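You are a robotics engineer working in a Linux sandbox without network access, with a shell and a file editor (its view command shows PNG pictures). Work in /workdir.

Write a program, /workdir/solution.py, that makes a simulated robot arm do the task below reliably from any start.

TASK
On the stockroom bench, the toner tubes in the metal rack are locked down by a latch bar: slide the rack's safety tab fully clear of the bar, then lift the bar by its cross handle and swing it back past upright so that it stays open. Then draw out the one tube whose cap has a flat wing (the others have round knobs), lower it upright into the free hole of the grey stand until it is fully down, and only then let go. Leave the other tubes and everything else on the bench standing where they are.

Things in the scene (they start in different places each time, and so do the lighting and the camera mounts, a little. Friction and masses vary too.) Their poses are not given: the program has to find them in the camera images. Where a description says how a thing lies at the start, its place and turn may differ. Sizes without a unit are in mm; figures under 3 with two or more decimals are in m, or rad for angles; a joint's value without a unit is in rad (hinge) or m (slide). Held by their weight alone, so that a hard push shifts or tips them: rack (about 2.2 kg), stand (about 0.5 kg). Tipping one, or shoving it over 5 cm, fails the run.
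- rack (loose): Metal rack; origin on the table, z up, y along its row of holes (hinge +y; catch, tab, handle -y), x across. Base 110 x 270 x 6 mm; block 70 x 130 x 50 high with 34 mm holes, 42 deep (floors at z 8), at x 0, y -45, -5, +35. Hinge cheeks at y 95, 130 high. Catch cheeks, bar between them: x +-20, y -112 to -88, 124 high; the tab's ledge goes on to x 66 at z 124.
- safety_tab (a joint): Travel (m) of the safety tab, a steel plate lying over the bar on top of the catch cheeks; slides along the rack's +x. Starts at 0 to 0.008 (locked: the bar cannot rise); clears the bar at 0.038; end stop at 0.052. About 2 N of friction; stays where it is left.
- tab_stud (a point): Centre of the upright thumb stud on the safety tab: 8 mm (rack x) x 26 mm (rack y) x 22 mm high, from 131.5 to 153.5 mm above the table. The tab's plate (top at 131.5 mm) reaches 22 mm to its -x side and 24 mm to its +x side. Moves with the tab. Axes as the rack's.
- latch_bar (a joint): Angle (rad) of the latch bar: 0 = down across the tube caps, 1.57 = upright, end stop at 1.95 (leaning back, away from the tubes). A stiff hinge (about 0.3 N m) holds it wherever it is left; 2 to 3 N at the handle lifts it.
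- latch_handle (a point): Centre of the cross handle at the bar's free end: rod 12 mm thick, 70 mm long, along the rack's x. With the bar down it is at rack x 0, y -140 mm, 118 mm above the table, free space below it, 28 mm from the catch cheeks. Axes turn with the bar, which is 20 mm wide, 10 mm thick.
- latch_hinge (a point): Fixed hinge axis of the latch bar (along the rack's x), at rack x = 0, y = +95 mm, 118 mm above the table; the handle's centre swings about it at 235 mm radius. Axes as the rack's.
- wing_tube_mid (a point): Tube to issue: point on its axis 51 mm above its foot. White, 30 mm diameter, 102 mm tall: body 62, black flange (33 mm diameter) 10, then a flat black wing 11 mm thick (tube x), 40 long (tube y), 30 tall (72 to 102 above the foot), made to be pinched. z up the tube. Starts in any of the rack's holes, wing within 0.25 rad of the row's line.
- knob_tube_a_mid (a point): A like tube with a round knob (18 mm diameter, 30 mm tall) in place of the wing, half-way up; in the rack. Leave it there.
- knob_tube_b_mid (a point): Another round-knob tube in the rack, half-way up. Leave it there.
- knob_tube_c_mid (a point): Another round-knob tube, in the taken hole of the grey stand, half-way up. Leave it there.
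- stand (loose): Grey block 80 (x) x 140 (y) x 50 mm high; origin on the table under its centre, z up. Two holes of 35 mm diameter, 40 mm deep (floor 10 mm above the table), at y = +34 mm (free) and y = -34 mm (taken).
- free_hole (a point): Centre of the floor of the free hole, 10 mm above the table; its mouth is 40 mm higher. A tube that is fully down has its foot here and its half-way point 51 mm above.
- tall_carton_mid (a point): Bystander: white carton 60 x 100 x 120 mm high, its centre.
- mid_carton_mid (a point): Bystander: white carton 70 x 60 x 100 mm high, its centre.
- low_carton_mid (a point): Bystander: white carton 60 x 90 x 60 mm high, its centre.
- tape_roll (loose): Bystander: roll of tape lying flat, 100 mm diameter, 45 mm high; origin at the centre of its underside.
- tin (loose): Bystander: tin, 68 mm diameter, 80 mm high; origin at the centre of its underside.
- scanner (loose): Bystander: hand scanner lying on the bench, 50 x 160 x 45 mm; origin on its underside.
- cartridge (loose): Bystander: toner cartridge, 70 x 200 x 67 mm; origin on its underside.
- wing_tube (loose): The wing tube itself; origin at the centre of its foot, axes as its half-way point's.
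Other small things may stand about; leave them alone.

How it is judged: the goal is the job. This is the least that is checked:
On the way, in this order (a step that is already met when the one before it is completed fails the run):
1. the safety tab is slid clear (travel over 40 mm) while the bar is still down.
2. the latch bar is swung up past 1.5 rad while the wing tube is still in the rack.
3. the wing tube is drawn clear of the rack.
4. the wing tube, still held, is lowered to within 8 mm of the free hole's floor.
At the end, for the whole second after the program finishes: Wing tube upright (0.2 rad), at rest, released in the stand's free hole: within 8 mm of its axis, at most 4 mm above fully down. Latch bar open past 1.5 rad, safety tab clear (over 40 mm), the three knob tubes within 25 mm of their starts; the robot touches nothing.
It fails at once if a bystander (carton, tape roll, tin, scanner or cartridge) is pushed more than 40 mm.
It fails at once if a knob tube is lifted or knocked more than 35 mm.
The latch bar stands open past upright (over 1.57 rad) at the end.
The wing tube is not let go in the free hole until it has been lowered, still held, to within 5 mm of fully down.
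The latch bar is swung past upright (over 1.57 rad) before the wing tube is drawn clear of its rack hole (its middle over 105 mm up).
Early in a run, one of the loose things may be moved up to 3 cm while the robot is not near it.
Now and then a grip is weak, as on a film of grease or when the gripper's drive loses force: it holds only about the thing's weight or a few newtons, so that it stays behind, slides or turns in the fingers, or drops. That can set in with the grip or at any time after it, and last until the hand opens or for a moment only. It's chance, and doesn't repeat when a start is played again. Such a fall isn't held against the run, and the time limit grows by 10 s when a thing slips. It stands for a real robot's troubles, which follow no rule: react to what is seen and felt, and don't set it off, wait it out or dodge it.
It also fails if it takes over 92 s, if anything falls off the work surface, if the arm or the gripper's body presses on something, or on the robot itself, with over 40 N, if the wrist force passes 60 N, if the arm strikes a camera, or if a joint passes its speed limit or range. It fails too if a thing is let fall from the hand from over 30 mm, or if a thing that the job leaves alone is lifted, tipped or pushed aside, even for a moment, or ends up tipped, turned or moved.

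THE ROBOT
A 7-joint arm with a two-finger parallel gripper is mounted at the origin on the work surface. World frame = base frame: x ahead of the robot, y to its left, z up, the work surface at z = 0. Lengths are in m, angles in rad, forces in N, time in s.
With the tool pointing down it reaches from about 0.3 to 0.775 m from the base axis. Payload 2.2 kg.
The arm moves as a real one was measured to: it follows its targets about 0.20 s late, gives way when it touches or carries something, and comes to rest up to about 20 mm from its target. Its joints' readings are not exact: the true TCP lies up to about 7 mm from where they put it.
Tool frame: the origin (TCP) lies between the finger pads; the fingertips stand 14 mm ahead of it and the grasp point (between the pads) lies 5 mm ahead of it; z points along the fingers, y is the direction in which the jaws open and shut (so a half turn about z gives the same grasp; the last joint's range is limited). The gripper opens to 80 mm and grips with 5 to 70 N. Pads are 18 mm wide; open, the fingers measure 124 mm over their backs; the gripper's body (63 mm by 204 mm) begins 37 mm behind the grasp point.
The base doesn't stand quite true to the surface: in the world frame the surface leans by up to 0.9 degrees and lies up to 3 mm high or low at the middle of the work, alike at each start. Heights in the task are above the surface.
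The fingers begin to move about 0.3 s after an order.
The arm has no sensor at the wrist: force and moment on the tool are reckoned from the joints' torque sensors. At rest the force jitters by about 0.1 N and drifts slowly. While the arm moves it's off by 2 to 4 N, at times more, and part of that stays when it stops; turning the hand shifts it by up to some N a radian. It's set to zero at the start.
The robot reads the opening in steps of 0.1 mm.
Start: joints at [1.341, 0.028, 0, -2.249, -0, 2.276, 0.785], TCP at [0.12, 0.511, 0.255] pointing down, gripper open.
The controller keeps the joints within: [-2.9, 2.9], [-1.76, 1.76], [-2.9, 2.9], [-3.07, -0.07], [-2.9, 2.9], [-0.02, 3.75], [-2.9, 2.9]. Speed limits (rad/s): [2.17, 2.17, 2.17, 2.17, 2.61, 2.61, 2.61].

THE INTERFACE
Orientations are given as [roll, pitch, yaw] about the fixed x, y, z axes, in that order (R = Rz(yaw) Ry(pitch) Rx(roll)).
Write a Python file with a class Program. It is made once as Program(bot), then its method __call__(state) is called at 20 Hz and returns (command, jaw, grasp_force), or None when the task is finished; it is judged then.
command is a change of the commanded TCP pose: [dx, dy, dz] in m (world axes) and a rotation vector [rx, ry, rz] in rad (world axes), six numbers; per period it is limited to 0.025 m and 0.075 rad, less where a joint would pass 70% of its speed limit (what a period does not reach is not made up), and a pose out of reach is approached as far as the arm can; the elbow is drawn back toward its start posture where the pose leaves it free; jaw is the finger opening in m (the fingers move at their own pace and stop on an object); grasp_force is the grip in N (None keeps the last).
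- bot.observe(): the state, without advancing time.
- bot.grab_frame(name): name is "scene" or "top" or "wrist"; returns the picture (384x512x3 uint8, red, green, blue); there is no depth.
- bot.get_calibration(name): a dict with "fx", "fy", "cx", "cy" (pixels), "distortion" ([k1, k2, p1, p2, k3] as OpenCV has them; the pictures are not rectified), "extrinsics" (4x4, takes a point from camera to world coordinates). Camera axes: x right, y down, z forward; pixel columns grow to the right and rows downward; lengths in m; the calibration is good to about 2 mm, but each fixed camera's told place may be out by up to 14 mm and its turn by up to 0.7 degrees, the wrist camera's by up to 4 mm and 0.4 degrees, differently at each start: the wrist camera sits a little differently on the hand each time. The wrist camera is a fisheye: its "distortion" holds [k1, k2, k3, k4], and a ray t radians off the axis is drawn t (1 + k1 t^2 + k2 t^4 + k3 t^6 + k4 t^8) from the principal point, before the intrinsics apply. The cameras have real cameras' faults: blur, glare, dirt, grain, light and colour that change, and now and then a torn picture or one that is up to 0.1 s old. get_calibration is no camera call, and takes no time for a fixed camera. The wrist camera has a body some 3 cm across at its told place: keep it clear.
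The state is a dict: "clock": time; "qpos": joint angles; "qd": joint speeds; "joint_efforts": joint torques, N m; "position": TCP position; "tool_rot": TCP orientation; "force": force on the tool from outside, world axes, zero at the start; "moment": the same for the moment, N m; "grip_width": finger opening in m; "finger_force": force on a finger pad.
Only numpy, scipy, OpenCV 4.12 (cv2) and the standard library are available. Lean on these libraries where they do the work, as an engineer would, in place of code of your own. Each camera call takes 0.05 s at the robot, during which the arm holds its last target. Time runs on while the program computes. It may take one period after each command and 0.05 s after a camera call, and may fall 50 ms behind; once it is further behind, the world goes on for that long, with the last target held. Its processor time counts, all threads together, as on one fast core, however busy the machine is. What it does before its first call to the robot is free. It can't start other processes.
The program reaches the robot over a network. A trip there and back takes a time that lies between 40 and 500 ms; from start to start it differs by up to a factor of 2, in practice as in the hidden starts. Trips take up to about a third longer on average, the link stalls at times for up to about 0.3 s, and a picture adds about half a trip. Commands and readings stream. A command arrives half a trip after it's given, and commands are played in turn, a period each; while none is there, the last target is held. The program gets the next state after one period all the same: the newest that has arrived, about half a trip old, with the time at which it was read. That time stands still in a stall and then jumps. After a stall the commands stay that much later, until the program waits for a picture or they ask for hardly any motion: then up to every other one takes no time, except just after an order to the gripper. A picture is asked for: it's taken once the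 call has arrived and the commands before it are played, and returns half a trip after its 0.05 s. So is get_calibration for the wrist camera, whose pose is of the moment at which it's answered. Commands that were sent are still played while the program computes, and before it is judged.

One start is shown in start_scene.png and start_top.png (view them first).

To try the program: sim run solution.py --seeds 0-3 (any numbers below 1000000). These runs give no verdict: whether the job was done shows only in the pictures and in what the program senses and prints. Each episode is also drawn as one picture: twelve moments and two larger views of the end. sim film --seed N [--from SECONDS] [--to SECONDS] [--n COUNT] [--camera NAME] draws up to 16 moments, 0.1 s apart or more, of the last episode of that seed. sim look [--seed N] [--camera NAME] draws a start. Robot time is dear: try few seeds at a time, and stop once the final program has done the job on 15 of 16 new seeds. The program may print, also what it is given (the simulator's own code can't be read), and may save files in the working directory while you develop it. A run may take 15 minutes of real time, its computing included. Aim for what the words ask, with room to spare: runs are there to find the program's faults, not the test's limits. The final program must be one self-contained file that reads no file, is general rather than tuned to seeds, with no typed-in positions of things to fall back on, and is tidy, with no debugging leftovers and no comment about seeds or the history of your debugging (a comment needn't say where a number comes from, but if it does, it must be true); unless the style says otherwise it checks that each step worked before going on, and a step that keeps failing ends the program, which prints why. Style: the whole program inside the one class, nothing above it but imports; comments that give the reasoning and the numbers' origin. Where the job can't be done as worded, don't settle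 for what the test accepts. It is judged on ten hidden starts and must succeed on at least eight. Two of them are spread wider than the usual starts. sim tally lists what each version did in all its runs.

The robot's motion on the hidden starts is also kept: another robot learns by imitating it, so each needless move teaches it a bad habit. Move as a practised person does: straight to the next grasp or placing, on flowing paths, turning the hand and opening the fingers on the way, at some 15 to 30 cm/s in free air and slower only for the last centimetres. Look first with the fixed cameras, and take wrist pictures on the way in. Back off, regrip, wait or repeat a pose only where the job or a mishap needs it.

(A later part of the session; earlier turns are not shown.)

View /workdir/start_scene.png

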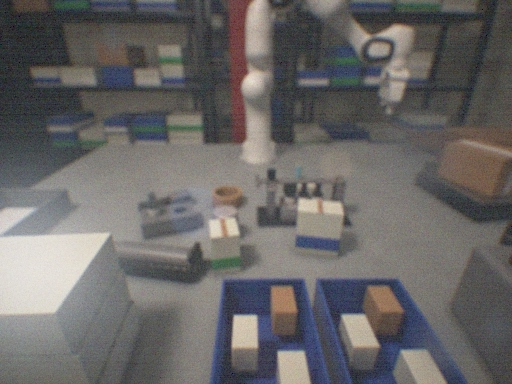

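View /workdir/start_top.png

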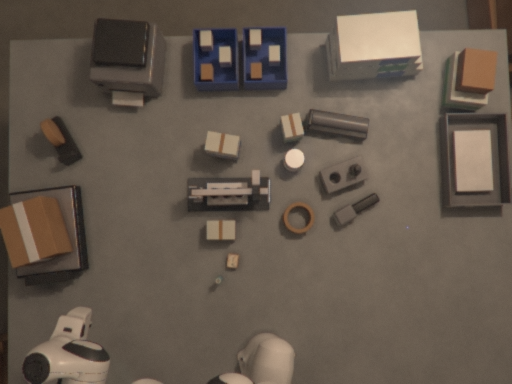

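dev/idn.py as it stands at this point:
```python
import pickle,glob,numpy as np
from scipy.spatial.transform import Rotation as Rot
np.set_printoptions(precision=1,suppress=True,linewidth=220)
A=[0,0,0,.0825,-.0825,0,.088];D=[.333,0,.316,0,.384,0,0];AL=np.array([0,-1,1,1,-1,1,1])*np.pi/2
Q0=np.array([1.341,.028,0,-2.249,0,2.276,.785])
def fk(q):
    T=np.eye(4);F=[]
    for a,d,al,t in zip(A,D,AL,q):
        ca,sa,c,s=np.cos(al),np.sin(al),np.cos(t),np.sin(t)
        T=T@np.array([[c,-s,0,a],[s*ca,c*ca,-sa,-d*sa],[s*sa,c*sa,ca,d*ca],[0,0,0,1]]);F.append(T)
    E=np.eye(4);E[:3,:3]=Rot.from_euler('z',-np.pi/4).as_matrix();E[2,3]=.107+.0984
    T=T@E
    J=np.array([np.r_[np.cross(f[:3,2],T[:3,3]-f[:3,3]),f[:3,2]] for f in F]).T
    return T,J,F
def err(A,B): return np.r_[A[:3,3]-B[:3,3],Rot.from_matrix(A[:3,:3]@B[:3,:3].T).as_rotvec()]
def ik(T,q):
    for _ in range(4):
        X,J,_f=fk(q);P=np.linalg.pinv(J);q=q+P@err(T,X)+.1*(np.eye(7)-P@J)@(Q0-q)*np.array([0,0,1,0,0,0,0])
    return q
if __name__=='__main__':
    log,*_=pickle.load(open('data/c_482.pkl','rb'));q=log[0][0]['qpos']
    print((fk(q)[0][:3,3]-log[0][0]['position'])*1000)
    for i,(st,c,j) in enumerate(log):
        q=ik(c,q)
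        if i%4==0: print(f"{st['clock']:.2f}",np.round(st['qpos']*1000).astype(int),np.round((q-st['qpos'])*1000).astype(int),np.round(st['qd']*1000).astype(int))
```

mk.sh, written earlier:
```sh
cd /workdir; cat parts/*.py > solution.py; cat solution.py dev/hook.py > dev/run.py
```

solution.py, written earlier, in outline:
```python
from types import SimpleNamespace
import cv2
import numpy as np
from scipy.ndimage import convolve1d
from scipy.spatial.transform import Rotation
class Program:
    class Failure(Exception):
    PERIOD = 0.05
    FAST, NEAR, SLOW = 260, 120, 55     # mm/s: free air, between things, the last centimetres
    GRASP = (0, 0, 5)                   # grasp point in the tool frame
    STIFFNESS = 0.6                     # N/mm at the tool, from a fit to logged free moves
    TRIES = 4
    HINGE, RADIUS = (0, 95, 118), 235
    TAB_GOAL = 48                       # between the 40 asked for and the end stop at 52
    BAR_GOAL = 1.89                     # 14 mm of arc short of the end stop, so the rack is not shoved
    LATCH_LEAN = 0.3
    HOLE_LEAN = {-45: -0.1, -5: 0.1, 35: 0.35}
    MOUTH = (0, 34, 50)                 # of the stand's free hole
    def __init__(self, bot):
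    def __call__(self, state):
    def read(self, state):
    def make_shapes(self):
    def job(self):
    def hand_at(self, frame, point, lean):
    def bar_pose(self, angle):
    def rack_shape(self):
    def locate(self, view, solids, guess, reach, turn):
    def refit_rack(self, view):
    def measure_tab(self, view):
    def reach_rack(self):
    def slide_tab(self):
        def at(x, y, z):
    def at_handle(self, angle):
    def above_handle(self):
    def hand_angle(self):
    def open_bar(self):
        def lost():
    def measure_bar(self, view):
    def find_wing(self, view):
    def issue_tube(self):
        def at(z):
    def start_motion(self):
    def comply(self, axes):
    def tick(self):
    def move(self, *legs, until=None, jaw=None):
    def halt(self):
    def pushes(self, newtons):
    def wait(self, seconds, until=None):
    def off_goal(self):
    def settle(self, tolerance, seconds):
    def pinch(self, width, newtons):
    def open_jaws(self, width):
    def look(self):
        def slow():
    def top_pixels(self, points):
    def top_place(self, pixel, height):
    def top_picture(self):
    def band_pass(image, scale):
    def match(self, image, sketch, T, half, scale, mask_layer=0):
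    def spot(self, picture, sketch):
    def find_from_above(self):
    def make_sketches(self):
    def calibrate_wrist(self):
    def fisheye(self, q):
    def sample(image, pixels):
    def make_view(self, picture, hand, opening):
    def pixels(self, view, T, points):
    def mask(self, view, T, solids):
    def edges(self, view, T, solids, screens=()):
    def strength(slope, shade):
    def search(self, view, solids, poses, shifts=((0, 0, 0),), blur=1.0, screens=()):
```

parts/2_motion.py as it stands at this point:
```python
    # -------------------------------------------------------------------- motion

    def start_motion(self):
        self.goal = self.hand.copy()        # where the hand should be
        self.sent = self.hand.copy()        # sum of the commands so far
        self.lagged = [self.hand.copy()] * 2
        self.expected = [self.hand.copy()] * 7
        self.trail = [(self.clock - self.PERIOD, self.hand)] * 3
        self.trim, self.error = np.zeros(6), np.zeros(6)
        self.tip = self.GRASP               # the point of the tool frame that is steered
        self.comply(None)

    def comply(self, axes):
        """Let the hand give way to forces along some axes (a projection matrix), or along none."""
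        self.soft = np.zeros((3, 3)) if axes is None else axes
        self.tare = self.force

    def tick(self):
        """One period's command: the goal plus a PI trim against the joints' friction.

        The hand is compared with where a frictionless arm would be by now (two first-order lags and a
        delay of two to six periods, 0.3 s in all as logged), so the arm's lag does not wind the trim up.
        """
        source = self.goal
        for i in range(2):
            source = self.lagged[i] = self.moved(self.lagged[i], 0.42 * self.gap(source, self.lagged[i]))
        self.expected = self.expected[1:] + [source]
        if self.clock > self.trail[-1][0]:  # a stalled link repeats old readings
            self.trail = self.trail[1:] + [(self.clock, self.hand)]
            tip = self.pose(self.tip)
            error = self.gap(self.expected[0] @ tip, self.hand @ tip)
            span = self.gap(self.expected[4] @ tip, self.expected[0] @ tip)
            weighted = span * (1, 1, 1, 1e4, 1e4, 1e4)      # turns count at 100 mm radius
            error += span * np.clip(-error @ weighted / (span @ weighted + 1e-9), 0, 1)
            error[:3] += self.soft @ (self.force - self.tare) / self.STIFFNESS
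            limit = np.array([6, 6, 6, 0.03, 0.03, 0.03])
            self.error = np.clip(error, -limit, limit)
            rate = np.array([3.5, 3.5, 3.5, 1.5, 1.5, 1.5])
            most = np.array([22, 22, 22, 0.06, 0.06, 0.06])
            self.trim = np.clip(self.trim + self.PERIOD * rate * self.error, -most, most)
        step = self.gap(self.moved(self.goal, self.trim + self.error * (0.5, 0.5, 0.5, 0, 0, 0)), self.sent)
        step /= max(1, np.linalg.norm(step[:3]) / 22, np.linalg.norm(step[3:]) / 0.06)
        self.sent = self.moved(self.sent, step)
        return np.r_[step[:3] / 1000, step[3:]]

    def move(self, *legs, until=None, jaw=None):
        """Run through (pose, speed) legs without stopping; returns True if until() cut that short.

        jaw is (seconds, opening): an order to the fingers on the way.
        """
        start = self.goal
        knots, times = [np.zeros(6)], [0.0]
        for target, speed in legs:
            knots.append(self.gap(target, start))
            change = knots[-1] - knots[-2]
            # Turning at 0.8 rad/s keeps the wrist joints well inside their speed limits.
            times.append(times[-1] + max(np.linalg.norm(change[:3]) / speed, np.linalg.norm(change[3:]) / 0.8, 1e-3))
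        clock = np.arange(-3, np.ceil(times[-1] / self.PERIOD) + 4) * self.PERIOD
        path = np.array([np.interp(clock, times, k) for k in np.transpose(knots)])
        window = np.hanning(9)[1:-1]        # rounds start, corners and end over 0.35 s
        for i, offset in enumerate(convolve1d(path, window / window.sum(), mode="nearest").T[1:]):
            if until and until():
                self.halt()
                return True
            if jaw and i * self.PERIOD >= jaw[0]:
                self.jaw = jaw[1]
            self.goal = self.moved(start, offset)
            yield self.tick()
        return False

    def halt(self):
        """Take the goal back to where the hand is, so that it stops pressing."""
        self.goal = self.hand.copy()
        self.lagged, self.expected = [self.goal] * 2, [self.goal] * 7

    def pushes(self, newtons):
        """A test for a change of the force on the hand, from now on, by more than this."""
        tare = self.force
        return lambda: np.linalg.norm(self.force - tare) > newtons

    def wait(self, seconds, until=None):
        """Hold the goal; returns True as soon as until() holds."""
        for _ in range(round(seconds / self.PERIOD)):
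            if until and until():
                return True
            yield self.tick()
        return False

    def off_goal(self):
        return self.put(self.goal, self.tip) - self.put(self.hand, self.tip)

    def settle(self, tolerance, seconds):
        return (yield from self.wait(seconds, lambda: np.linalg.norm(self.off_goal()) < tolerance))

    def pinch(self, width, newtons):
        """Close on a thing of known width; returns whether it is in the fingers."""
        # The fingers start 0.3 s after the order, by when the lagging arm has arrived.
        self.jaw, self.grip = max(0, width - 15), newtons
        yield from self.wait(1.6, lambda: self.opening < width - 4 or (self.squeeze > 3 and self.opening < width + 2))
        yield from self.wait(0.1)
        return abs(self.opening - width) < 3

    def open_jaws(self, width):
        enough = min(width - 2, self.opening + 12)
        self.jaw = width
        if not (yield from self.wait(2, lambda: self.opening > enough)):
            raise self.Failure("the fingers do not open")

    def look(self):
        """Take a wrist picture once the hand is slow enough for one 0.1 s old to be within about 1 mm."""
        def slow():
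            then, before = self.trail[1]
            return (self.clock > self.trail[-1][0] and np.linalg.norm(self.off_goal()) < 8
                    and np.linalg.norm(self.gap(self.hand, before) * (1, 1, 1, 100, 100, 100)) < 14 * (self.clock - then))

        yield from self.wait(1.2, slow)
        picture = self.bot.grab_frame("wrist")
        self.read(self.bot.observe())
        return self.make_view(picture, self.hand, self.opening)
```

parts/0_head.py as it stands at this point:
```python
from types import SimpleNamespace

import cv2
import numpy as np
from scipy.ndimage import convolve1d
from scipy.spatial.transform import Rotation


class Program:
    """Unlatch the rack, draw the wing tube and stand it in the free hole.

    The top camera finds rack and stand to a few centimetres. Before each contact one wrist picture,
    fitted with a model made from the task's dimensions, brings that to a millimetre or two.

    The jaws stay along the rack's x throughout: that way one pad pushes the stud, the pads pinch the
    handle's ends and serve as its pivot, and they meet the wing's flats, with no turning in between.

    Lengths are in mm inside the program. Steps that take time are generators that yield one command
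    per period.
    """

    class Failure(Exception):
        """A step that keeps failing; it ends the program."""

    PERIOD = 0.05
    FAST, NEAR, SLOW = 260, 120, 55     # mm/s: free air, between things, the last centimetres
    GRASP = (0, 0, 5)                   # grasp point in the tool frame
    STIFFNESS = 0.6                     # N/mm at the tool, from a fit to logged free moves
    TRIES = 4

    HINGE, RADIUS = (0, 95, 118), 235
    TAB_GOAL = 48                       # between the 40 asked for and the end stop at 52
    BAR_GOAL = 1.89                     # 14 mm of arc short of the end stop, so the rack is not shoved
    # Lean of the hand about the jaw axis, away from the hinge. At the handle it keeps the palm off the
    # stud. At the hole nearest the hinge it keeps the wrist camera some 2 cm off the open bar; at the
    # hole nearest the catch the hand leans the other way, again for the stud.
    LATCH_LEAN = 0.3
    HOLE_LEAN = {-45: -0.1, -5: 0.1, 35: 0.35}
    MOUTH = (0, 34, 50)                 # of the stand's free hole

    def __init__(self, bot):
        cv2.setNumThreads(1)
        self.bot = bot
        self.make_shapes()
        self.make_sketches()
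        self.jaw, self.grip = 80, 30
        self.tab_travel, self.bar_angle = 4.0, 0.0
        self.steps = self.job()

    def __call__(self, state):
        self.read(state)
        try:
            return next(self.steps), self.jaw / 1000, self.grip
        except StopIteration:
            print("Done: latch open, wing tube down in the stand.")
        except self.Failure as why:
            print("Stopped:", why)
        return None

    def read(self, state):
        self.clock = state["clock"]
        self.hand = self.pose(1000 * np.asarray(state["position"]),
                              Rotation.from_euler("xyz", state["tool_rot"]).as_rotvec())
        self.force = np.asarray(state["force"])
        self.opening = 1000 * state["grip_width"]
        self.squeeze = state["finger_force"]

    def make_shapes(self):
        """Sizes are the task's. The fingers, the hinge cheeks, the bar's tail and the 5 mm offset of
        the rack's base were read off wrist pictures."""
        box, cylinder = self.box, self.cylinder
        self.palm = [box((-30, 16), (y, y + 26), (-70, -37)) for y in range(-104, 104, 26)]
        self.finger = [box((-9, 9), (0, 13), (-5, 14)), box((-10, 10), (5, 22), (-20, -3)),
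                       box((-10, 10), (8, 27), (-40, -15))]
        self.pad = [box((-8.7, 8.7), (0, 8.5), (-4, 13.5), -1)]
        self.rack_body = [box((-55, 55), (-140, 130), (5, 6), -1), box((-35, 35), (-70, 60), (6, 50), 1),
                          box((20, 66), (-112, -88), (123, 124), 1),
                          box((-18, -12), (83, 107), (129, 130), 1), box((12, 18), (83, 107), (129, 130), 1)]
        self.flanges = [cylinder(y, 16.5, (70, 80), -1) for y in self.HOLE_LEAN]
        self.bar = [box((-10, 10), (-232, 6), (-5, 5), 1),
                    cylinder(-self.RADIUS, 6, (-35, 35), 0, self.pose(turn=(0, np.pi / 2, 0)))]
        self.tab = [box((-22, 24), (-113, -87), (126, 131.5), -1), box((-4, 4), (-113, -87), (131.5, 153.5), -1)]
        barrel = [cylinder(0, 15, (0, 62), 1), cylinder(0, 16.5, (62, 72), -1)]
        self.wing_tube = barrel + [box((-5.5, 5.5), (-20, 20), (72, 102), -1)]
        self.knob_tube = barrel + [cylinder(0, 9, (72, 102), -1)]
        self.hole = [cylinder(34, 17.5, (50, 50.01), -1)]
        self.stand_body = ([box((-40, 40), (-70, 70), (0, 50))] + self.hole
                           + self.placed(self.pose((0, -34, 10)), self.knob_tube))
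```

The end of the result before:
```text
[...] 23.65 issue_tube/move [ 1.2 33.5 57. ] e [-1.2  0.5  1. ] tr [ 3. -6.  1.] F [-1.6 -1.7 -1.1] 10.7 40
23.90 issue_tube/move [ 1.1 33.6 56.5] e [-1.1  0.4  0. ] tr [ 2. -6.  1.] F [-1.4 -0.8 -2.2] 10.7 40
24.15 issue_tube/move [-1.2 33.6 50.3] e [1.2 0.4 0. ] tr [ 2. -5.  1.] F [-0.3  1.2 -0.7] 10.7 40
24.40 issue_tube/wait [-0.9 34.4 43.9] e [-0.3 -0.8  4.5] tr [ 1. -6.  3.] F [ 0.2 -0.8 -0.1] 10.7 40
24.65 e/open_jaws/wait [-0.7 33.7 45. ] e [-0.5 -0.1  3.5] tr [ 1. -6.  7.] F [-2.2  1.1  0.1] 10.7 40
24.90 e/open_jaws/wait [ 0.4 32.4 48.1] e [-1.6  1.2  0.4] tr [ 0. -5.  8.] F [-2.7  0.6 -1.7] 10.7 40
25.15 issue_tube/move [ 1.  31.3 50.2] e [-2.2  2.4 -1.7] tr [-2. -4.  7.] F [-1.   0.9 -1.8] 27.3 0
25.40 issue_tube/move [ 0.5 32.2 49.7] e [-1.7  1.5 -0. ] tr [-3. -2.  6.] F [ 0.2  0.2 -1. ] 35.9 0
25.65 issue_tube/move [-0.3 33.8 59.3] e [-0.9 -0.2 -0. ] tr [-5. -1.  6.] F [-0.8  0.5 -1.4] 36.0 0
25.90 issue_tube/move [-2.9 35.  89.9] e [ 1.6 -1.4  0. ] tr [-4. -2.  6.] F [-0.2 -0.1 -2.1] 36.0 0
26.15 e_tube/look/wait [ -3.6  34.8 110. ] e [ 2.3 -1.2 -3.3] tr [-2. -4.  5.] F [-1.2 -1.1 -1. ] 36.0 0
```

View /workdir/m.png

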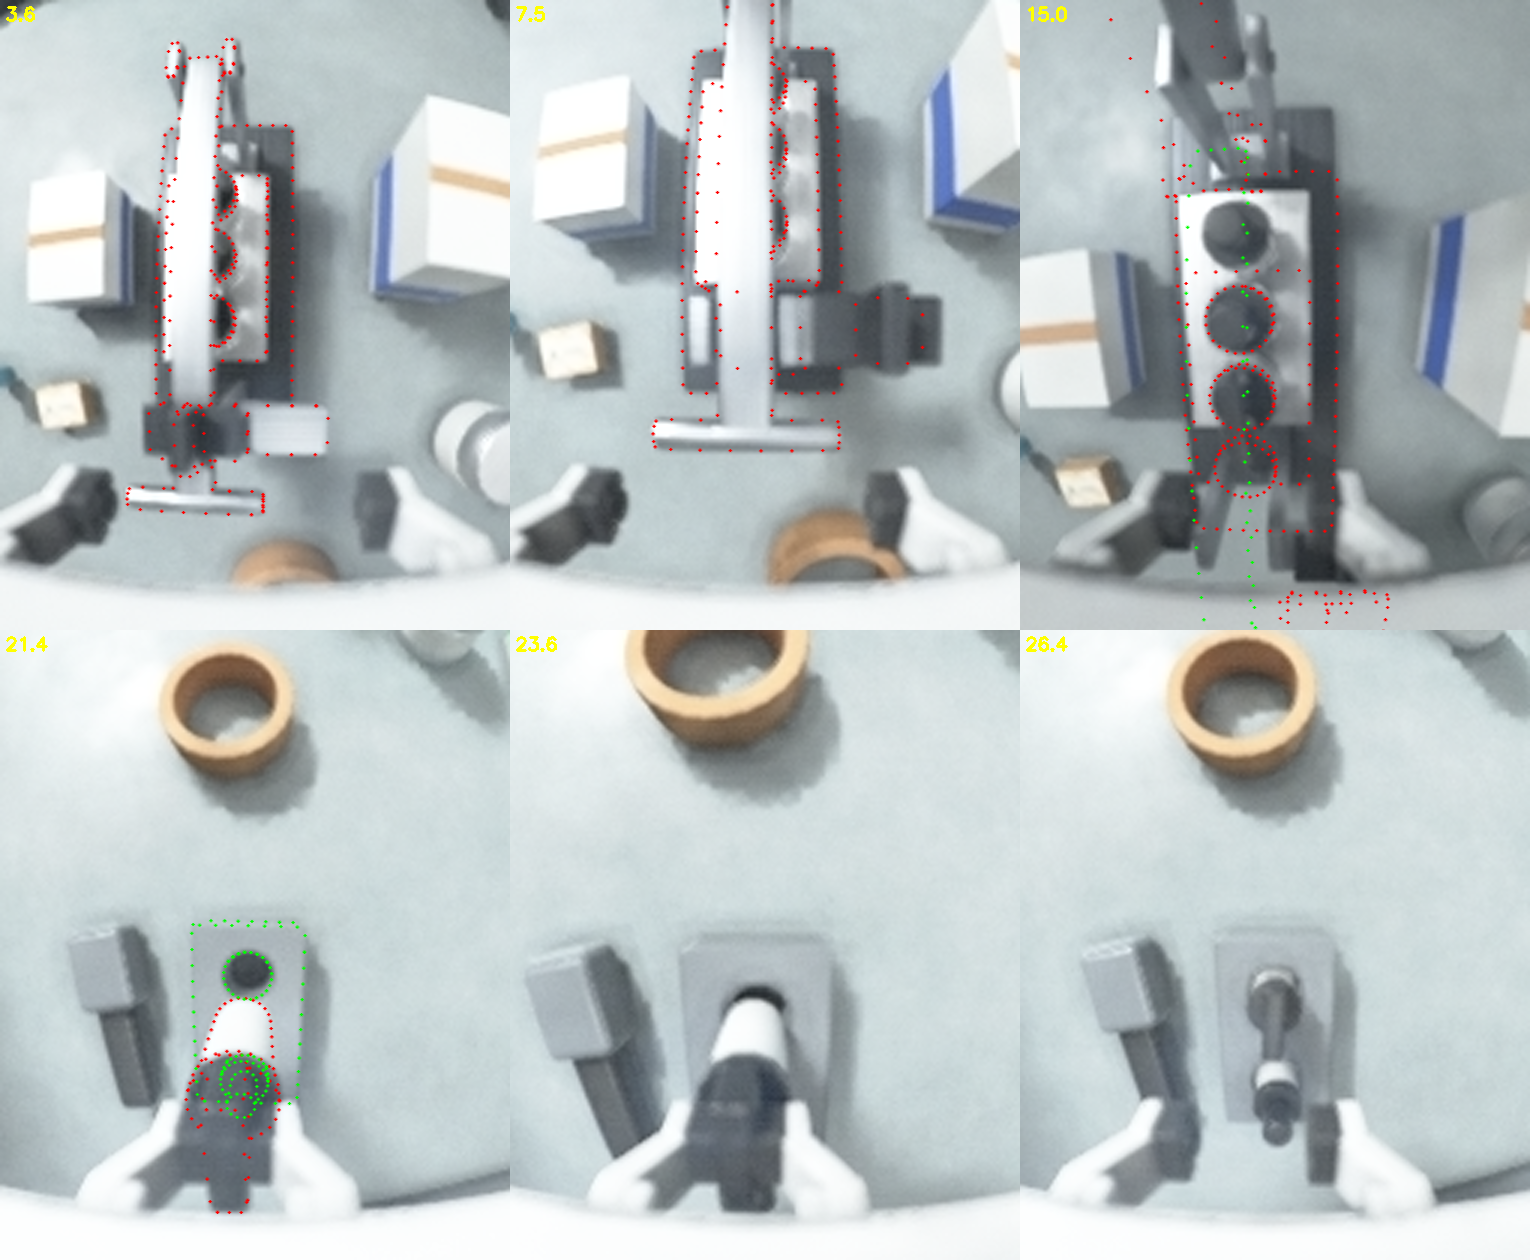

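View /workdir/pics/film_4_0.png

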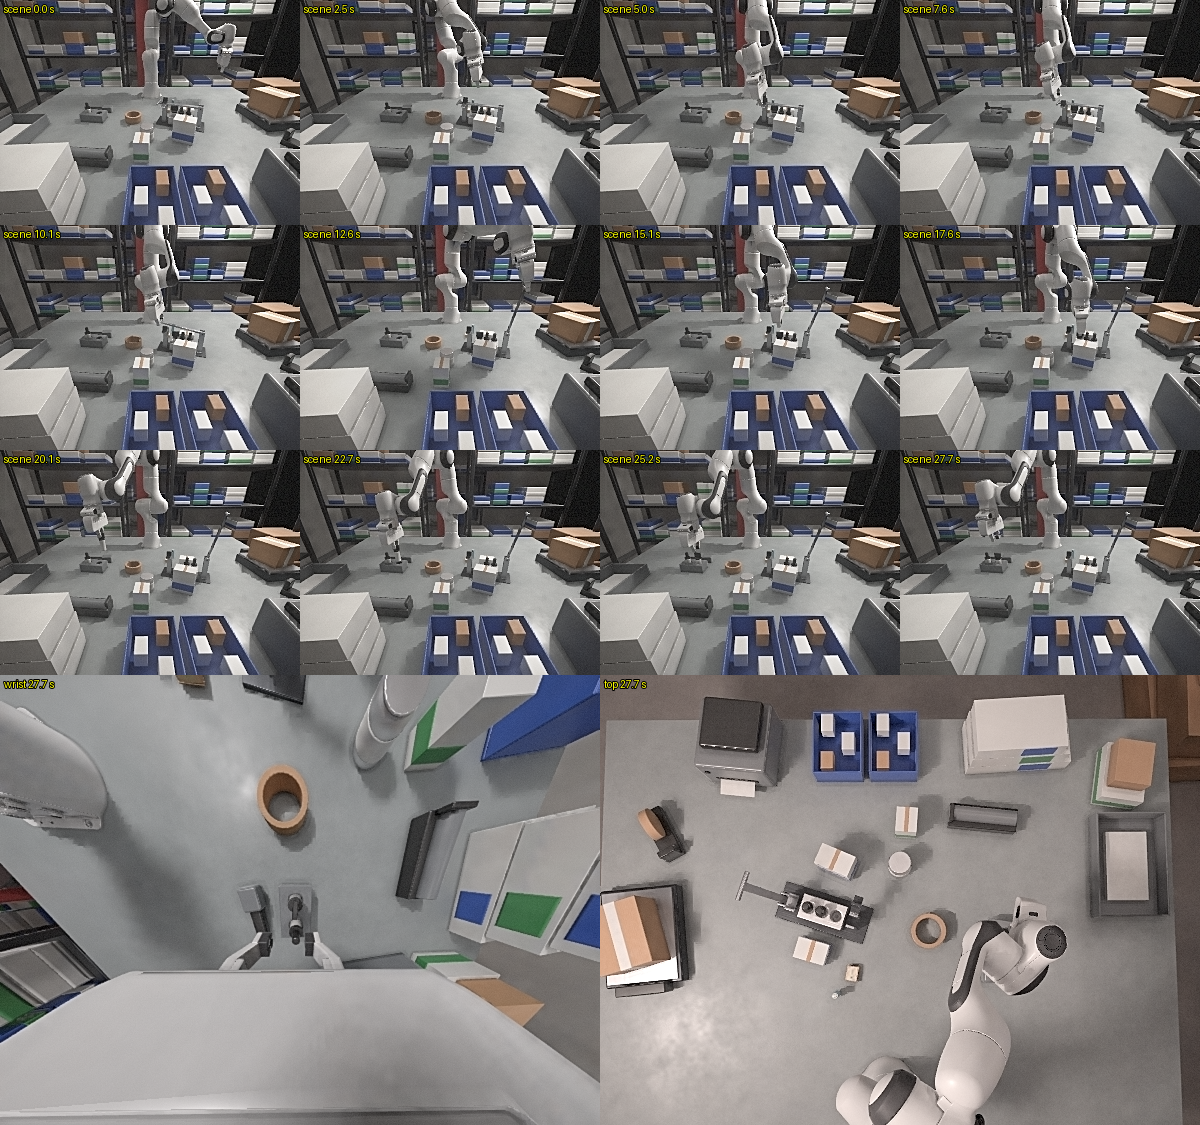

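```bash
cd /workdir; which gcc cc; cat > dev/eq.py <<'E'
from idn import *
from scipy.optimize import least_squares
np.set_printoptions(precision=2)
def getlogs():
    L=[[(st,c) for st,c,j in pickle.load(open(f,'rb'))[0]] for f in sorted(glob.glob('data/c_*'))]
    for f in sorted(glob.glob('data/r_*'))[:4]:
        l=[]
        for x in pickle.load(open(f,'rb'))['log']:
            c=x['sent'].copy();c[:3,3]/=1000;l.append((x['st'],c))
        L.append(l)
    return L
MS=[(2,[.03,.03,-.07],3.2),(3,[-.05,.1,.03],3.6),(4,[0,.04,-.1],1.8),(5,[.06,0,0],1.7),(6,[0,0,.11],1.6)]
def mass(F):
    M=np.eye(7)*.1;Z=np.array([f[:3,2] for f in F]);O=np.array([f[:3,3] for f in F])
    for i,c,m in MS:
        Jc=np.cross(Z,F[i][:3,:3]@c+F[i][:3,3]-O);Jc[i+1:]=0;M=M+m*Jc@Jc.T
    return M
if __name__=='__main__':
  R=[]
  for l in getlogs():
    t=np.array([s['clock'] for s,c in l]);q=np.array([s['qpos'] for s,c in l]);v=np.array([s['qd'] for s,c in l])
    Z={}
    for w in (.0003,.001,.003):
        z=np.zeros(7);o=[z]
        for d in np.diff(q,axis=0): z=np.sign(d)+(z-np.sign(d))*np.exp(-abs(d)/w);o.append(z)
        Z[w]=o
    for i in range(5,len(l)-1):
        if abs(np.diff(t[i-4:i+2])-.05).max()>.015 or np.linalg.norm(l[i][0]['force'])>4 or (l[i][0]['finger_force']>.5 and l[i][0]['grip_width']>.05): continue
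        X,J,F=fk(q[i]);R.append((J,[err(l[i-k][1],X) for k in (1,2,3,4)],v[i],mass(F)@(v[i+1]-v[i-1])/.1,[Z[w][i] for w in Z],l[i][0]['joint_efforts']))
  J,E,V,MA,Z,TQ=[np.array(a) for a in zip(*R)];print(len(J));JT=J.transpose(0,2,1)
  p0=np.r_[[40,30,50,25,35,25,10],[4,6,5,5,3,2,1],400,15,37,2,[.8,1,.8,1,.8,.5,.5],1,1]
  def res(x,w):
    p=p0*np.exp(x[:27]);K=np.diag(p[:7])+JT@np.diag(np.repeat(p[14:16],3))@J;Dm=np.diag(p[7:14])+JT@np.diag(np.repeat(p[16:18],3))@J
    tau=(Dm@V[...,None])[...,0]+MA*p[25]+Z[:,w]*p[18:25]+x[27:34]
    e=sum(E[:,k]*max(0,1-abs(p[26]*1.01-k)) for k in range(4))
    return ((J@np.linalg.solve(K,tau[...,None]))[...,0]-e)*[1000,1000,1000,150,150,150]
  for pr in (300,10):
   for w in range(3):
    W=np.r_[[pr]*18,[2]*16]
    o=least_squares(lambda x:np.r_[res(x,w).ravel(),x*W],np.zeros(34));p=p0*np.exp(o.x[:27]);print(pr,w,res(o.x,w).std(0),'\n',p[:18],'\n',p[18:],o.x[27:])
E
python3 dev/eq.py
```

```text
723
300 0 [2.38 1.75 1.76 0.88 0.83 0.71] 
 [ 40.23  29.78  50.59  24.49  35.13  25.09   9.97   3.98   6.06   4.95   5.1    2.99   2.     1.   404.33  15.1   36.12   1.99] 
 [0.26 1.02 0.04 0.77 0.78 0.63 0.34 0.74 2.45] [-0.26 -0.86 -0.75  0.93 -0.09  0.52 -0.03]
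300 1 [2.5  1.78 1.88 0.97 0.9  0.79] 
 [ 40.25  29.72  50.66  24.44  35.12  25.08   9.97   3.98   6.08   4.95   5.12   2.99   2.     1.   405.35  15.1   36.02   1.99] 
 [0.21 0.97 0.03 0.69 0.7  0.59 0.31 0.73 2.48] [-0.05 -0.88 -1.01  0.96 -0.1   0.53 -0.02]
300 2 [2.64 1.81 1.99 1.04 0.95 0.85] 
 [ 40.27  29.64  50.72  24.41  35.12  25.06   9.97   3.98   6.09   4.94   5.13   2.99   2.     1.   406.15  15.11  35.94   1.99] 
 [0.18 0.92 0.03 0.64 0.66 0.56 0.3  0.75 2.51] [ 0.06 -0.88 -1.15  0.97 -0.11  0.54 -0.02]
10 0 [1.76 1.53 1.7  0.81 0.7  0.63] 
 [ 75.2   30.93 108.82  15.8   42.32  34.8   10.78   5.34   5.93   5.67   4.11   2.39   2.38   1.08 256.1   14.84  14.36   1.37] 
 [0.4  0.74 0.53 0.34 1.03 0.82 0.31 0.47 2.9 ] [-0.01 -0.6  -1.14  0.68 -0.04  0.45  0.  ]
10 1 [0.42 0.39 0.41 0.39 0.29 0.21] 
 [  45.1    57.19   79.31   33.64   69.24   58.34   17.04    2.42    3.27    2.74    2.84    1.67    1.41    0.54 1368.23   43.4    13.16    1.13] 
 [0.16 0.32 0.12 0.19 0.22 0.16 0.08 0.29 3.77] [-0.32 -0.42 -0.03  0.57 -0.15  0.3   0.03]
10 2 [0.42 0.38 0.41 0.39 0.29 0.21] 
 [  44.39   55.24   78.18   33.61   69.19   58.34   16.99    2.44    3.25    2.75    2.82    1.67    1.4     0.54 1448.01   44.91   13.35    1.12] 
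 [0.16 0.28 0.12 0.17 0.2  0.15 0.08 0.3  3.78] [-0.31 -0.41 -0.02  0.58 -0.15  0.3   0.04]
which: no gcc in (/usr/local/sbin:/usr/local/bin:/usr/sbin:/usr/bin:/sbin:/bin)
which: no cc in (/usr/local/sbin:/usr/local/bin:/usr/sbin:/usr/bin:/sbin:/bin)
```

```bash
cd /workdir; cat > dev/oe.py <<'E'
from eq import *
# batched output-error fit, linearised along the measured path
KQ=np.array([40,30,50,25,35,25,10.]);DQ=np.array([4,6,5,5,3,2,1.])
def prep(l):
    S=[];qc=l[0][0]['qpos'].copy()
    for (s,c),(s2,_) in zip(l[1:-1],l[2:]):
        X,J,F=fk(s['qpos']);n=int(round((s2['clock']-s['clock'])/.0125))
        for k in range(2):
            Xc,Jc,_=fk(qc);P=np.linalg.pinv(Jc);N=np.eye(7)-P@Jc;qc=qc+P@err(c,Xc)+(k==0)*(-.037*N[2]*qc[2]+.01*N@(s['qpos']+.3*s['qd']-qc))
        f=s['force'] if (np.linalg.norm(s['force'])>4.5 or (s['finger_force']>.5 and s['grip_width']>.05)) else np.zeros(3)
        X2,J2,_=fk(s2['qpos'])
        S.append((qc.copy(),J,mass(F),J[:3].T@f,n,s2['qpos'],J2,np.abs(s['joint_efforts']),.3 if f.any() else 1))
    return l[0][0]['qpos'],S
p0=np.r_[KQ,DQ,400,15,37,2,[.8,.7,.6,.7,.8,.5,.4],1,.06,.01]
def sim(x):
    p=p0*np.exp(x[:,:28]);B=len(x);R=[];I=np.eye(7);mv=lambda A,b:(A@b[...,None])[...,0]
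    for q0,S in DATA:
        q=np.tile(q0,(B,1));v=q*0;qf=q.copy();buf=[q0]*6
        for qc,J,M,te,n,qm,J2,ld,w in S:
            A=J[:3].T@J[:3];C=J[3:].T@J[3:]
            K=p[:,:7,None]*I+p[:,14,None,None]*A+p[:,15,None,None]*C;Dm=p[:,7:14,None]*I+p[:,16,None,None]*A+p[:,17,None,None]*C;Mm=M*p[:,25,None,None];fr=p[:,18:25]+p[:,27:28]*ld;h=.0125
            for _ in range(n):
                buf=buf[1:]+[qc];qf=qf+(buf[0]-qf)*h/(h+p[:,26:27]);rhs=mv(Mm,v)+h*(mv(K,qf-q)+te+x[:,28:35])
                for it in range(3): v=np.linalg.solve(Mm+h*(Dm+(fr/(abs(v)+.003))[:,:,None]*I),rhs[...,None])[...,0]
                q=q+h*v
            R.append(w*np.c_[(q-qm)@J2.T*[1000,1000,1000,150,150,150],(q-qm)[:,2]*30])
    return np.stack(R,1)
if __name__=='__main__':
    DATA=[prep(l) for l in getlogs()];W=np.r_[[12]*18,[3]*17]
    f=lambda X:np.c_[sim(X).reshape(len(X),-1),X*W]
    def jac(x): r=f(np.vstack([x,x+.03*np.eye(35)]));return ((r[1:]-r[0])/.03).T
    o=least_squares(lambda x:f(x[None])[0],np.zeros(35),jac,loss='soft_l1',f_scale=2,max_nfev=30)
    p=p0*np.exp(o.x[:28]);print(sim(o.x[None])[0].std(0),np.median(abs(sim(o.x[None])[0]),0),'\n',p[:18],'\n',p[18:],p[27]*100,o.x[28:]);np.save('data/oe.npy',np.r_[p,o.x[28:]])
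E
time OMP_NUM_THREADS=1 python3 dev/oe.py
```

```text
[0.86 1.22 1.15 0.49 0.46 0.39 0.82] [0.5  0.73 0.57 0.37 0.29 0.29 0.31] 
 [ 89.71  48.16 116.63  16.24  42.18  54.13  14.18   9.22   8.77   9.71   4.93   3.42   3.75   1.6  407.77  15.72  31.83   1.85] 
 [0.99 1.43 0.98 0.72 1.23 1.57 0.51 1.18 0.09 0.  ] 0.188106083882722 [ 0.26  0.92  1.06 -1.    0.15 -0.69 -0.02]

real	0m17.517s
user	0m17.453s
sys	0m0.060s
```

```bash
cd /workdir; python3 - <<'E'
s=open('parts/2_motion.py').read()
a=s.index('    def start_motion');b=s.index('    def move(')
s=s[:a]+'''    # The arm is a Franka Panda: its published link table (offset a, length d, twist in quarter turns).
    LINKS = ((0, 333, 0), (0, 0, -1), (0, 316, 1), (82.5, 0, 1), (-82.5, 384, -1), (0, 0, 1), (88, 0, 1))
    # Springs and dampers in the joints and at the tool, and the joints' dry friction (SI units), fitted
    # to logged moves; the fit reproduces them to about 1 mm.
    JOINT_SPRING, TOOL_SPRING = np.diag([90, 48, 117, 16, 42, 54, 14]), np.diag([408] * 3 + [16] * 3)
    JOINT_DAMPER, TOOL_DAMPER = np.diag([9.2, 8.8, 9.7, 4.9, 3.4, 3.8, 1.6]), np.diag([32] * 3 + [1.9] * 3)
    FRICTION = np.array([1.0, 1.5, 1.0, 0.75, 1.2, 1.6, 0.5])
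    G = dict(a=.35, b=.35, w=.002, ff=1, dd=1, tau=.12, ki=3.5, kp=.5, kr=1.5, ez=0, n=7, src=0, v0=1e3)

    def start_motion(self):
        self.goal = self.hand.copy()        # where the hand should be
        self.sent = self.hand.copy()        # sum of the commands so far
        self.lagged = [self.goal] * 2
        self.expected = [self.goal] * self.G['n']
        self.trail = [(self.clock - self.PERIOD, self.hand)] * 3
        self.trim, self.error, self.sliding = np.zeros(6), np.zeros(6), np.zeros(7)
        self.tip = self.GRASP               # the point of the tool frame that is steered
        self.soft = np.zeros((3, 3))        # projects onto the directions in which the hand gives way
        self.tare = np.zeros(3)

    def jacobian(self):
        T, columns = np.eye(4), []
        for (a, d, twist), angle in zip(self.LINKS, self.joints):
            T = T @ self.pose((a, 0, 0), (twist * np.pi / 2, 0, 0)) @ self.pose((0, 0, d), (0, 0, angle))
            columns.append(np.r_[np.cross(T[:3, 2], self.hand[:3, 3] - T[:3, 3]) / 1000, T[:3, 2]])
        return np.transpose(columns)

    def lead(self, step):
        """How far the command must differ from the goal, moving by this step, to keep the hand on its path.

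        Friction holds each joint back against its direction of travel, so that the hand would swerve by
        some 6 mm wherever a joint reverses, and the joints do not all lag alike.
        """
        G = self.G
        metres = np.array([1e-3, 1e-3, 1e-3, 1, 1, 1])
        J = self.jacobian()
        inverse = np.linalg.pinv(J)
        elbow_return = -0.037 * self.joints[2] * (np.eye(7) - inverse @ J)[2]
        turn = inverse @ (step * metres) + elbow_return
        self.sliding = np.clip(self.sliding + (turn + G['ez'] * inverse @ (self.error * metres)) / G['w'], -1, 1)
        spring = self.JOINT_SPRING + J.T @ self.TOOL_SPRING @ J
        damper = self.JOINT_DAMPER + J.T @ self.TOOL_DAMPER @ J
        torque = G['ff'] * self.FRICTION * self.sliding + G['dd'] * (damper - G['tau'] * spring) @ turn / self.PERIOD
        return J @ np.linalg.solve(spring, torque) / metres

    def tick(self):
        """One period's command: the goal, the lead, and a PI trim for what the lead misses.

        The hand is compared with where an evenly lagging arm would be by now (two first-order lags and a
        delay that may vary with the network), so that the lag itself does not wind the trim up.
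        """
        G = self.G
        advance = G['a'] * self.gap(self.goal, self.lagged[0])
        first = self.moved(self.lagged[0], advance)
        self.lagged = [first, self.moved(self.lagged[1], G['b'] * self.gap(first, self.lagged[1]))]
        self.expected = self.expected[1:] + self.lagged[1:]
        if self.clock > self.trail[-1][0]:  # a stalled link repeats old readings
            self.trail = self.trail[1:] + [(self.clock, self.hand)]
            tip = self.pose(self.tip)
            error = self.gap(self.expected[0] @ tip, self.hand @ tip)
            span = self.gap(self.expected[3] @ tip, self.expected[0] @ tip)
            weighted = span * (1, 1, 1, 1e4, 1e4, 1e4)      # turns count at 100 mm radius
            error += span * np.clip(-error @ weighted / (span @ weighted + 1e-9), 0, 1)
            error[:3] += self.soft @ (self.force - self.tare) / self.STIFFNESS
            limit = np.array([6, 6, 6, 0.03, 0.03, 0.03])
            self.error = np.clip(error, -limit, limit)
            rate = np.repeat([G['ki'], G['kr']], 3)
            most = np.array([22, 22, 22, 0.06, 0.06, 0.06])
            self.trim = np.clip(self.trim + self.PERIOD * rate * self.error, -most, most)
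        offset = self.lead(advance) + self.trim + self.error * np.repeat([G['kp'], 0], 3)
        step = self.gap(self.moved(self.goal, offset), self.sent)
        step /= max(1, np.linalg.norm(step[:3]) / 22, np.linalg.norm(step[3:]) / 0.06)
        self.sent = self.moved(self.sent, step)
        return np.r_[step[:3] / 1000, step[3:]]

'''+s[b:]
open('parts/2_motion.py','w').write(s)
s=open('parts/0_head.py').read();open('parts/0_head.py','w').write(s.replace('        self.force = np','        self.joints = state["qpos"]\n        self.force = np'))
E
sh mk.sh; cat > dev/ctl2.py <<'E'
import sys;sys.path.insert(0,'.')
from eq import *
from solution import Program
PP=np.load('data/oe.npy')
class Plant:
    def __init__(s,q,rg):
        s.p=PP*np.exp(rg.normal(size=35)*.12);s.q=q.copy();s.qc=q.copy();s.qf=q.copy();s.v=q*0;s.buf=[q]*rg.integers(5,9)
    def step(s,T):
        p=s.p
        Xc,Jc,_=fk(s.qc);P=np.linalg.pinv(Jc);s.qc=s.qc+P@err(T,Xc)-.037*(np.eye(7)-P@Jc)[2]*s.qc[2]
        X,J,F=fk(s.q);K=np.diag(p[:7])+J.T@np.diag(np.repeat(p[14:16],3))@J;Dm=np.diag(p[7:14])+J.T@np.diag(np.repeat(p[16:18],3))@J;M=mass(F)*p[25];h=.0125
        for _ in range(4):
            s.buf=s.buf[1:]+[s.qc];s.qf=s.qf+(s.buf[0]-s.qf)*h/(h+p[26]);rhs=M@s.v+h*(K@(s.qf-s.q)+p[28:])
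            for it in range(3): s.v=np.linalg.solve(M+h*(Dm+np.diag(p[18:25]/(abs(s.v)+.003))),rhs)
            s.q=s.q+h*s.v
P=Program(None)
def trial(a):
    G,seed=a;rg=np.random.default_rng(seed);P.G={**Program.G,**G}
    R=P.pose((rg.uniform(450,650),rg.uniform(50,300),0),(0,0,rg.uniform(-.35,.35)));S=P.pose((rg.uniform(400,630),rg.uniform(-400,-200),0),(0,0,rg.uniform(-.35,.35)));P.rack=R
    pl=Plant(Q0.copy(),rg);out={};at=lambda x,y,z,l=.3,F=R:P.hand_at(F,(x,y,z),l);n=lambda s:rg.normal()*s;P.tag=None;hy=rg.choice([-45,-5,35]);l=P.HOLE_LEAN[hy]
    def job():
        yield from P.move((at(26+n(12),-120+n(12),200),260));yield from P.wait(.6);P.tag='tab'
        yield from P.move((at(26,-104,168),120),(at(26,-100,148),80),(at(30,-100,148),25),(at(84,-100,148),55));yield from P.wait(.3);P.tag=None
        yield from P.move((at(76,-106,149),80),(at(60,-146,151),120),(at(0,-150,152),120));yield from P.wait(.6);P.tag='h'
        yield from P.move((at(0,-140,118),70));yield from P.wait(.5);P.tag=None
        yield from P.move(*[(P.at_handle(a),180) for a in np.linspace(.06,1.89,30)]);yield from P.wait(.6)
        yield from P.move((at(60,-20,165,.15),260));yield from P.wait(.6);P.tag='w'
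        yield from P.move((at(0,hy,128,l),120),(at(0,hy,100,l),55));yield from P.wait(.6);P.tag=None
        yield from P.move((at(0,hy,150,l),90),(at(0,hy,265,l),260),(at(n(4),20+n(4),215,l,S),260));yield from P.wait(.6);P.tag='s'
        P.tip=P.local(at(0,0,0,l),R[:3,3]-[0,0,91])
        yield from P.move((at(0,34,180,l,S),120),(at(0,34,160,l,S),70),(at(0,34,120,l,S),35));yield from P.wait(.3)
    def rd(t): X=fk(pl.q)[0];X[:3,3]*=1000;P.hand=X;P.clock=t;P.joints=pl.q;P.force=np.zeros(3)
    t=0;rd(0);P.start_motion();E=[];C=[]
    for c in job():
        T=P.sent.copy();T[:3,3]/=1000;pl.step(T);t+=.05;rd(t);E.append(np.linalg.norm(P.error[:3]));C.append(c[:3]*1000);p=P.local(S if P.tag=='s' else R,P.put(P.hand,P.tip));e=0
        if P.tag=='tab' and p[0]>40:e=np.hypot(p[1]+100,p[2]-148)
        if P.tag=='h' and p[2]<136:e=abs(p[0])
        if P.tag=='w' and p[2]<108:e=np.hypot(p[0],p[1]-hy)
        if P.tag=='s' and 44<p[2]<54:e=np.hypot(p[0],p[1]-34)
        if P.tag:out[P.tag]=max(out.get(P.tag,0),e)
    return [*out.values(),np.mean(E),np.linalg.norm(np.diff(C,2,axis=0),axis=1).mean()]
if __name__=='__main__':
  from multiprocessing import Pool
  with Pool(4) as Q:
    for g in eval(sys.argv[1]):
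        o=np.array(Q.map(trial,[(g,s) for s in range(16)]));print(o.mean(0),o.max(0)[:4],g,flush=True)
E
time OMP_NUM_THREADS=1 python3 dev/ctl2.py "[dict(ff=0,dd=0),dict(dd=0),{},dict(ki=2),dict(ki=2,kp=.2),dict(w=.001),dict(w=.005),dict(ff=.8),dict(ez=.03),dict(n=6),dict(n=8),dict(a=.45,b=.45),dict(a=.6,b=.35),dict(kr=.5),dict(tau=.16),dict(tau=.16,a=.45)]"
```

```text
[6.7  4.19 1.88 0.97 4.38 0.41] [9.53 5.31 2.91 1.74] {'ff': 0, 'dd': 0}
[7.86 2.45 2.96 1.18 4.33 0.92] [11.72  4.34  5.82  2.08] {'dd': 0}
[6.25 1.58 4.09 1.32 3.68 0.89] [7.99 3.1  5.34 2.28] {}
[4.48 2.32 2.75 1.23 3.86 0.85] [6.97 4.38 4.72 2.47] {'ki': 2}
[4.85 2.73 3.4  1.26 4.39 0.78] [7.24 4.86 5.83 2.75] {'ki': 2, 'kp': 0.2}
[6.38 1.56 4.28 1.27 3.67 1.1 ] [8.33 2.93 5.52 2.61] {'w': 0.001}
[5.98 2.01 4.03 1.26 3.75 0.69] [7.7  3.81 6.07 2.26] {'w': 0.005}
[5.99 1.49 3.7  1.2  3.36 0.76] [7.42 2.46 5.07 2.13] {'ff': 0.8}
[6.14 1.64 4.09 1.22 3.62 0.87] [7.93 3.31 6.33 1.89] {'ez': 0.03}
[8.01 3.33 3.8  1.31 3.31 0.88] [59.73  5.09  6.56  2.49] {'n': 6}
[7.84 1.2  6.03 1.21 4.96 0.93] [9.88 1.87 8.95 2.15] {'n': 8}
[13.92  3.18  3.06  1.19  2.91  0.87] [65.15  4.96  5.98  2.32] {'a': 0.45, 'b': 0.45}
[10.78  2.77  2.86  1.17  2.91  0.91] [63.01  4.34  5.6   2.39] {'a': 0.6, 'b': 0.35}
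[6.31 1.5  4.05 1.13 3.67 0.89] [8.64 2.86 5.18 2.15] {'kr': 0.5}
[7.21 1.9  2.89 1.09 2.78 0.82] [58.15  3.58  4.78  2.11] {'tau': 0.16}
[10.25  2.7   2.45  1.13  2.75  0.86] [63.76  4.5   4.95  2.21] {'tau': 0.16, 'a': 0.45}

real	1m55.185s
user	7m8.683s
sys	0m0.352s
```

```bash
cd /workdir; sed -i "s/and p\[0\]>40:/and p[0]>40 and p[2]<165:/" dev/ctl2.py; sed -i "s/n=7, src/n=5, src/" parts/2_motion.py; sh mk.sh; time OMP_NUM_THREADS=1 python3 dev/ctl2.py "[dict(ff=0,dd=0),{},dict(ff=.7),dict(tau=.16),dict(tau=.16,ff=.8),dict(tau=.16,ff=.8,a=.5,b=.5,n=7),dict(tau=.16,ff=.8,a=.5,b=.5,n=6),dict(tau=.16,ff=.8,a=.7,b=.7,n=7),dict(tau=.16,ff=.8,a=.35,b=.8,n=6),dict(tau=.16,ff=.8,a=.9,b=.35,n=6),dict(tau=.16,ff=.8,a=.35,b=.8,n=7),dict(tau=.14,ff=.8,a=.5,b=.5,n=6,ki=2.5),dict(tau=.14,ff=.8,a=.5,b=.5,n=6,ki=2.5,kp=.9),dict(tau=.14,ff=1,a=.5,b=.5,n=6,ki=2.5)]"
```

```text
[6.38 3.9  4.19 1.4  3.66 0.35] [7.84 5.14 6.89 2.35] {'ff': 0, 'dd': 0}
[4.01 4.45 4.31 1.37 3.58 0.88] [5.55 6.62 6.98 2.49] {}
[3.39 2.95 3.15 1.29 2.92 0.67] [5.12 4.34 5.17 2.41] {'ff': 0.7}
[2.95 3.53 3.3  1.09 3.1  0.82] [4.12 6.   5.94 2.18] {'tau': 0.16}
[2.6  2.29 2.56 1.04 2.55 0.68] [4.19 4.02 4.46 1.95] {'tau': 0.16, 'ff': 0.8}
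[1.89 1.61 2.11 0.89 2.21 0.72] [3.57 2.66 3.05 1.76] {'tau': 0.16, 'ff': 0.8, 'a': 0.5, 'b': 0.5, 'n': 7}
[2.02 1.61 2.21 0.85 2.23 0.71] [3.73 3.04 2.86 1.55] {'tau': 0.16, 'ff': 0.8, 'a': 0.5, 'b': 0.5, 'n': 6}
[1.96 1.58 2.31 0.86 2.29 0.76] [4.06 2.47 3.31 1.45] {'tau': 0.16, 'ff': 0.8, 'a': 0.7, 'b': 0.7, 'n': 7}
[1.9  1.82 2.39 0.86 2.19 0.66] [3.59 3.2  3.65 1.53] {'tau': 0.16, 'ff': 0.8, 'a': 0.35, 'b': 0.8, 'n': 6}
[2.89 1.72 2.35 1.06 2.62 0.82] [4.98 3.79 2.92 2.15] {'tau': 0.16, 'ff': 0.8, 'a': 0.9, 'b': 0.35, 'n': 6}
[1.94 1.85 2.39 0.94 2.19 0.66] [3.35 3.27 3.91 1.63] {'tau': 0.16, 'ff': 0.8, 'a': 0.35, 'b': 0.8, 'n': 7}
[1.81 1.58 1.77 0.7  1.95 0.7 ] [3.27 2.66 2.79 2.07] {'tau': 0.14, 'ff': 0.8, 'a': 0.5, 'b': 0.5, 'n': 6, 'ki': 2.5}
[2.21 1.51 1.67 0.94 1.97 0.77] [3.76 2.44 2.72 2.17] {'tau': 0.14, 'ff': 0.8, 'a': 0.5, 'b': 0.5, 'n': 6, 'ki': 2.5, 'kp': 0.9}
[2.14 2.51 2.23 0.86 2.45 0.84] [3.61 4.17 3.98 2.44] {'tau': 0.14, 'ff': 1, 'a': 0.5, 'b': 0.5, 'n': 6, 'ki': 2.5}

real	1m37.111s
user	6m8.829s
sys	0m0.307s
```

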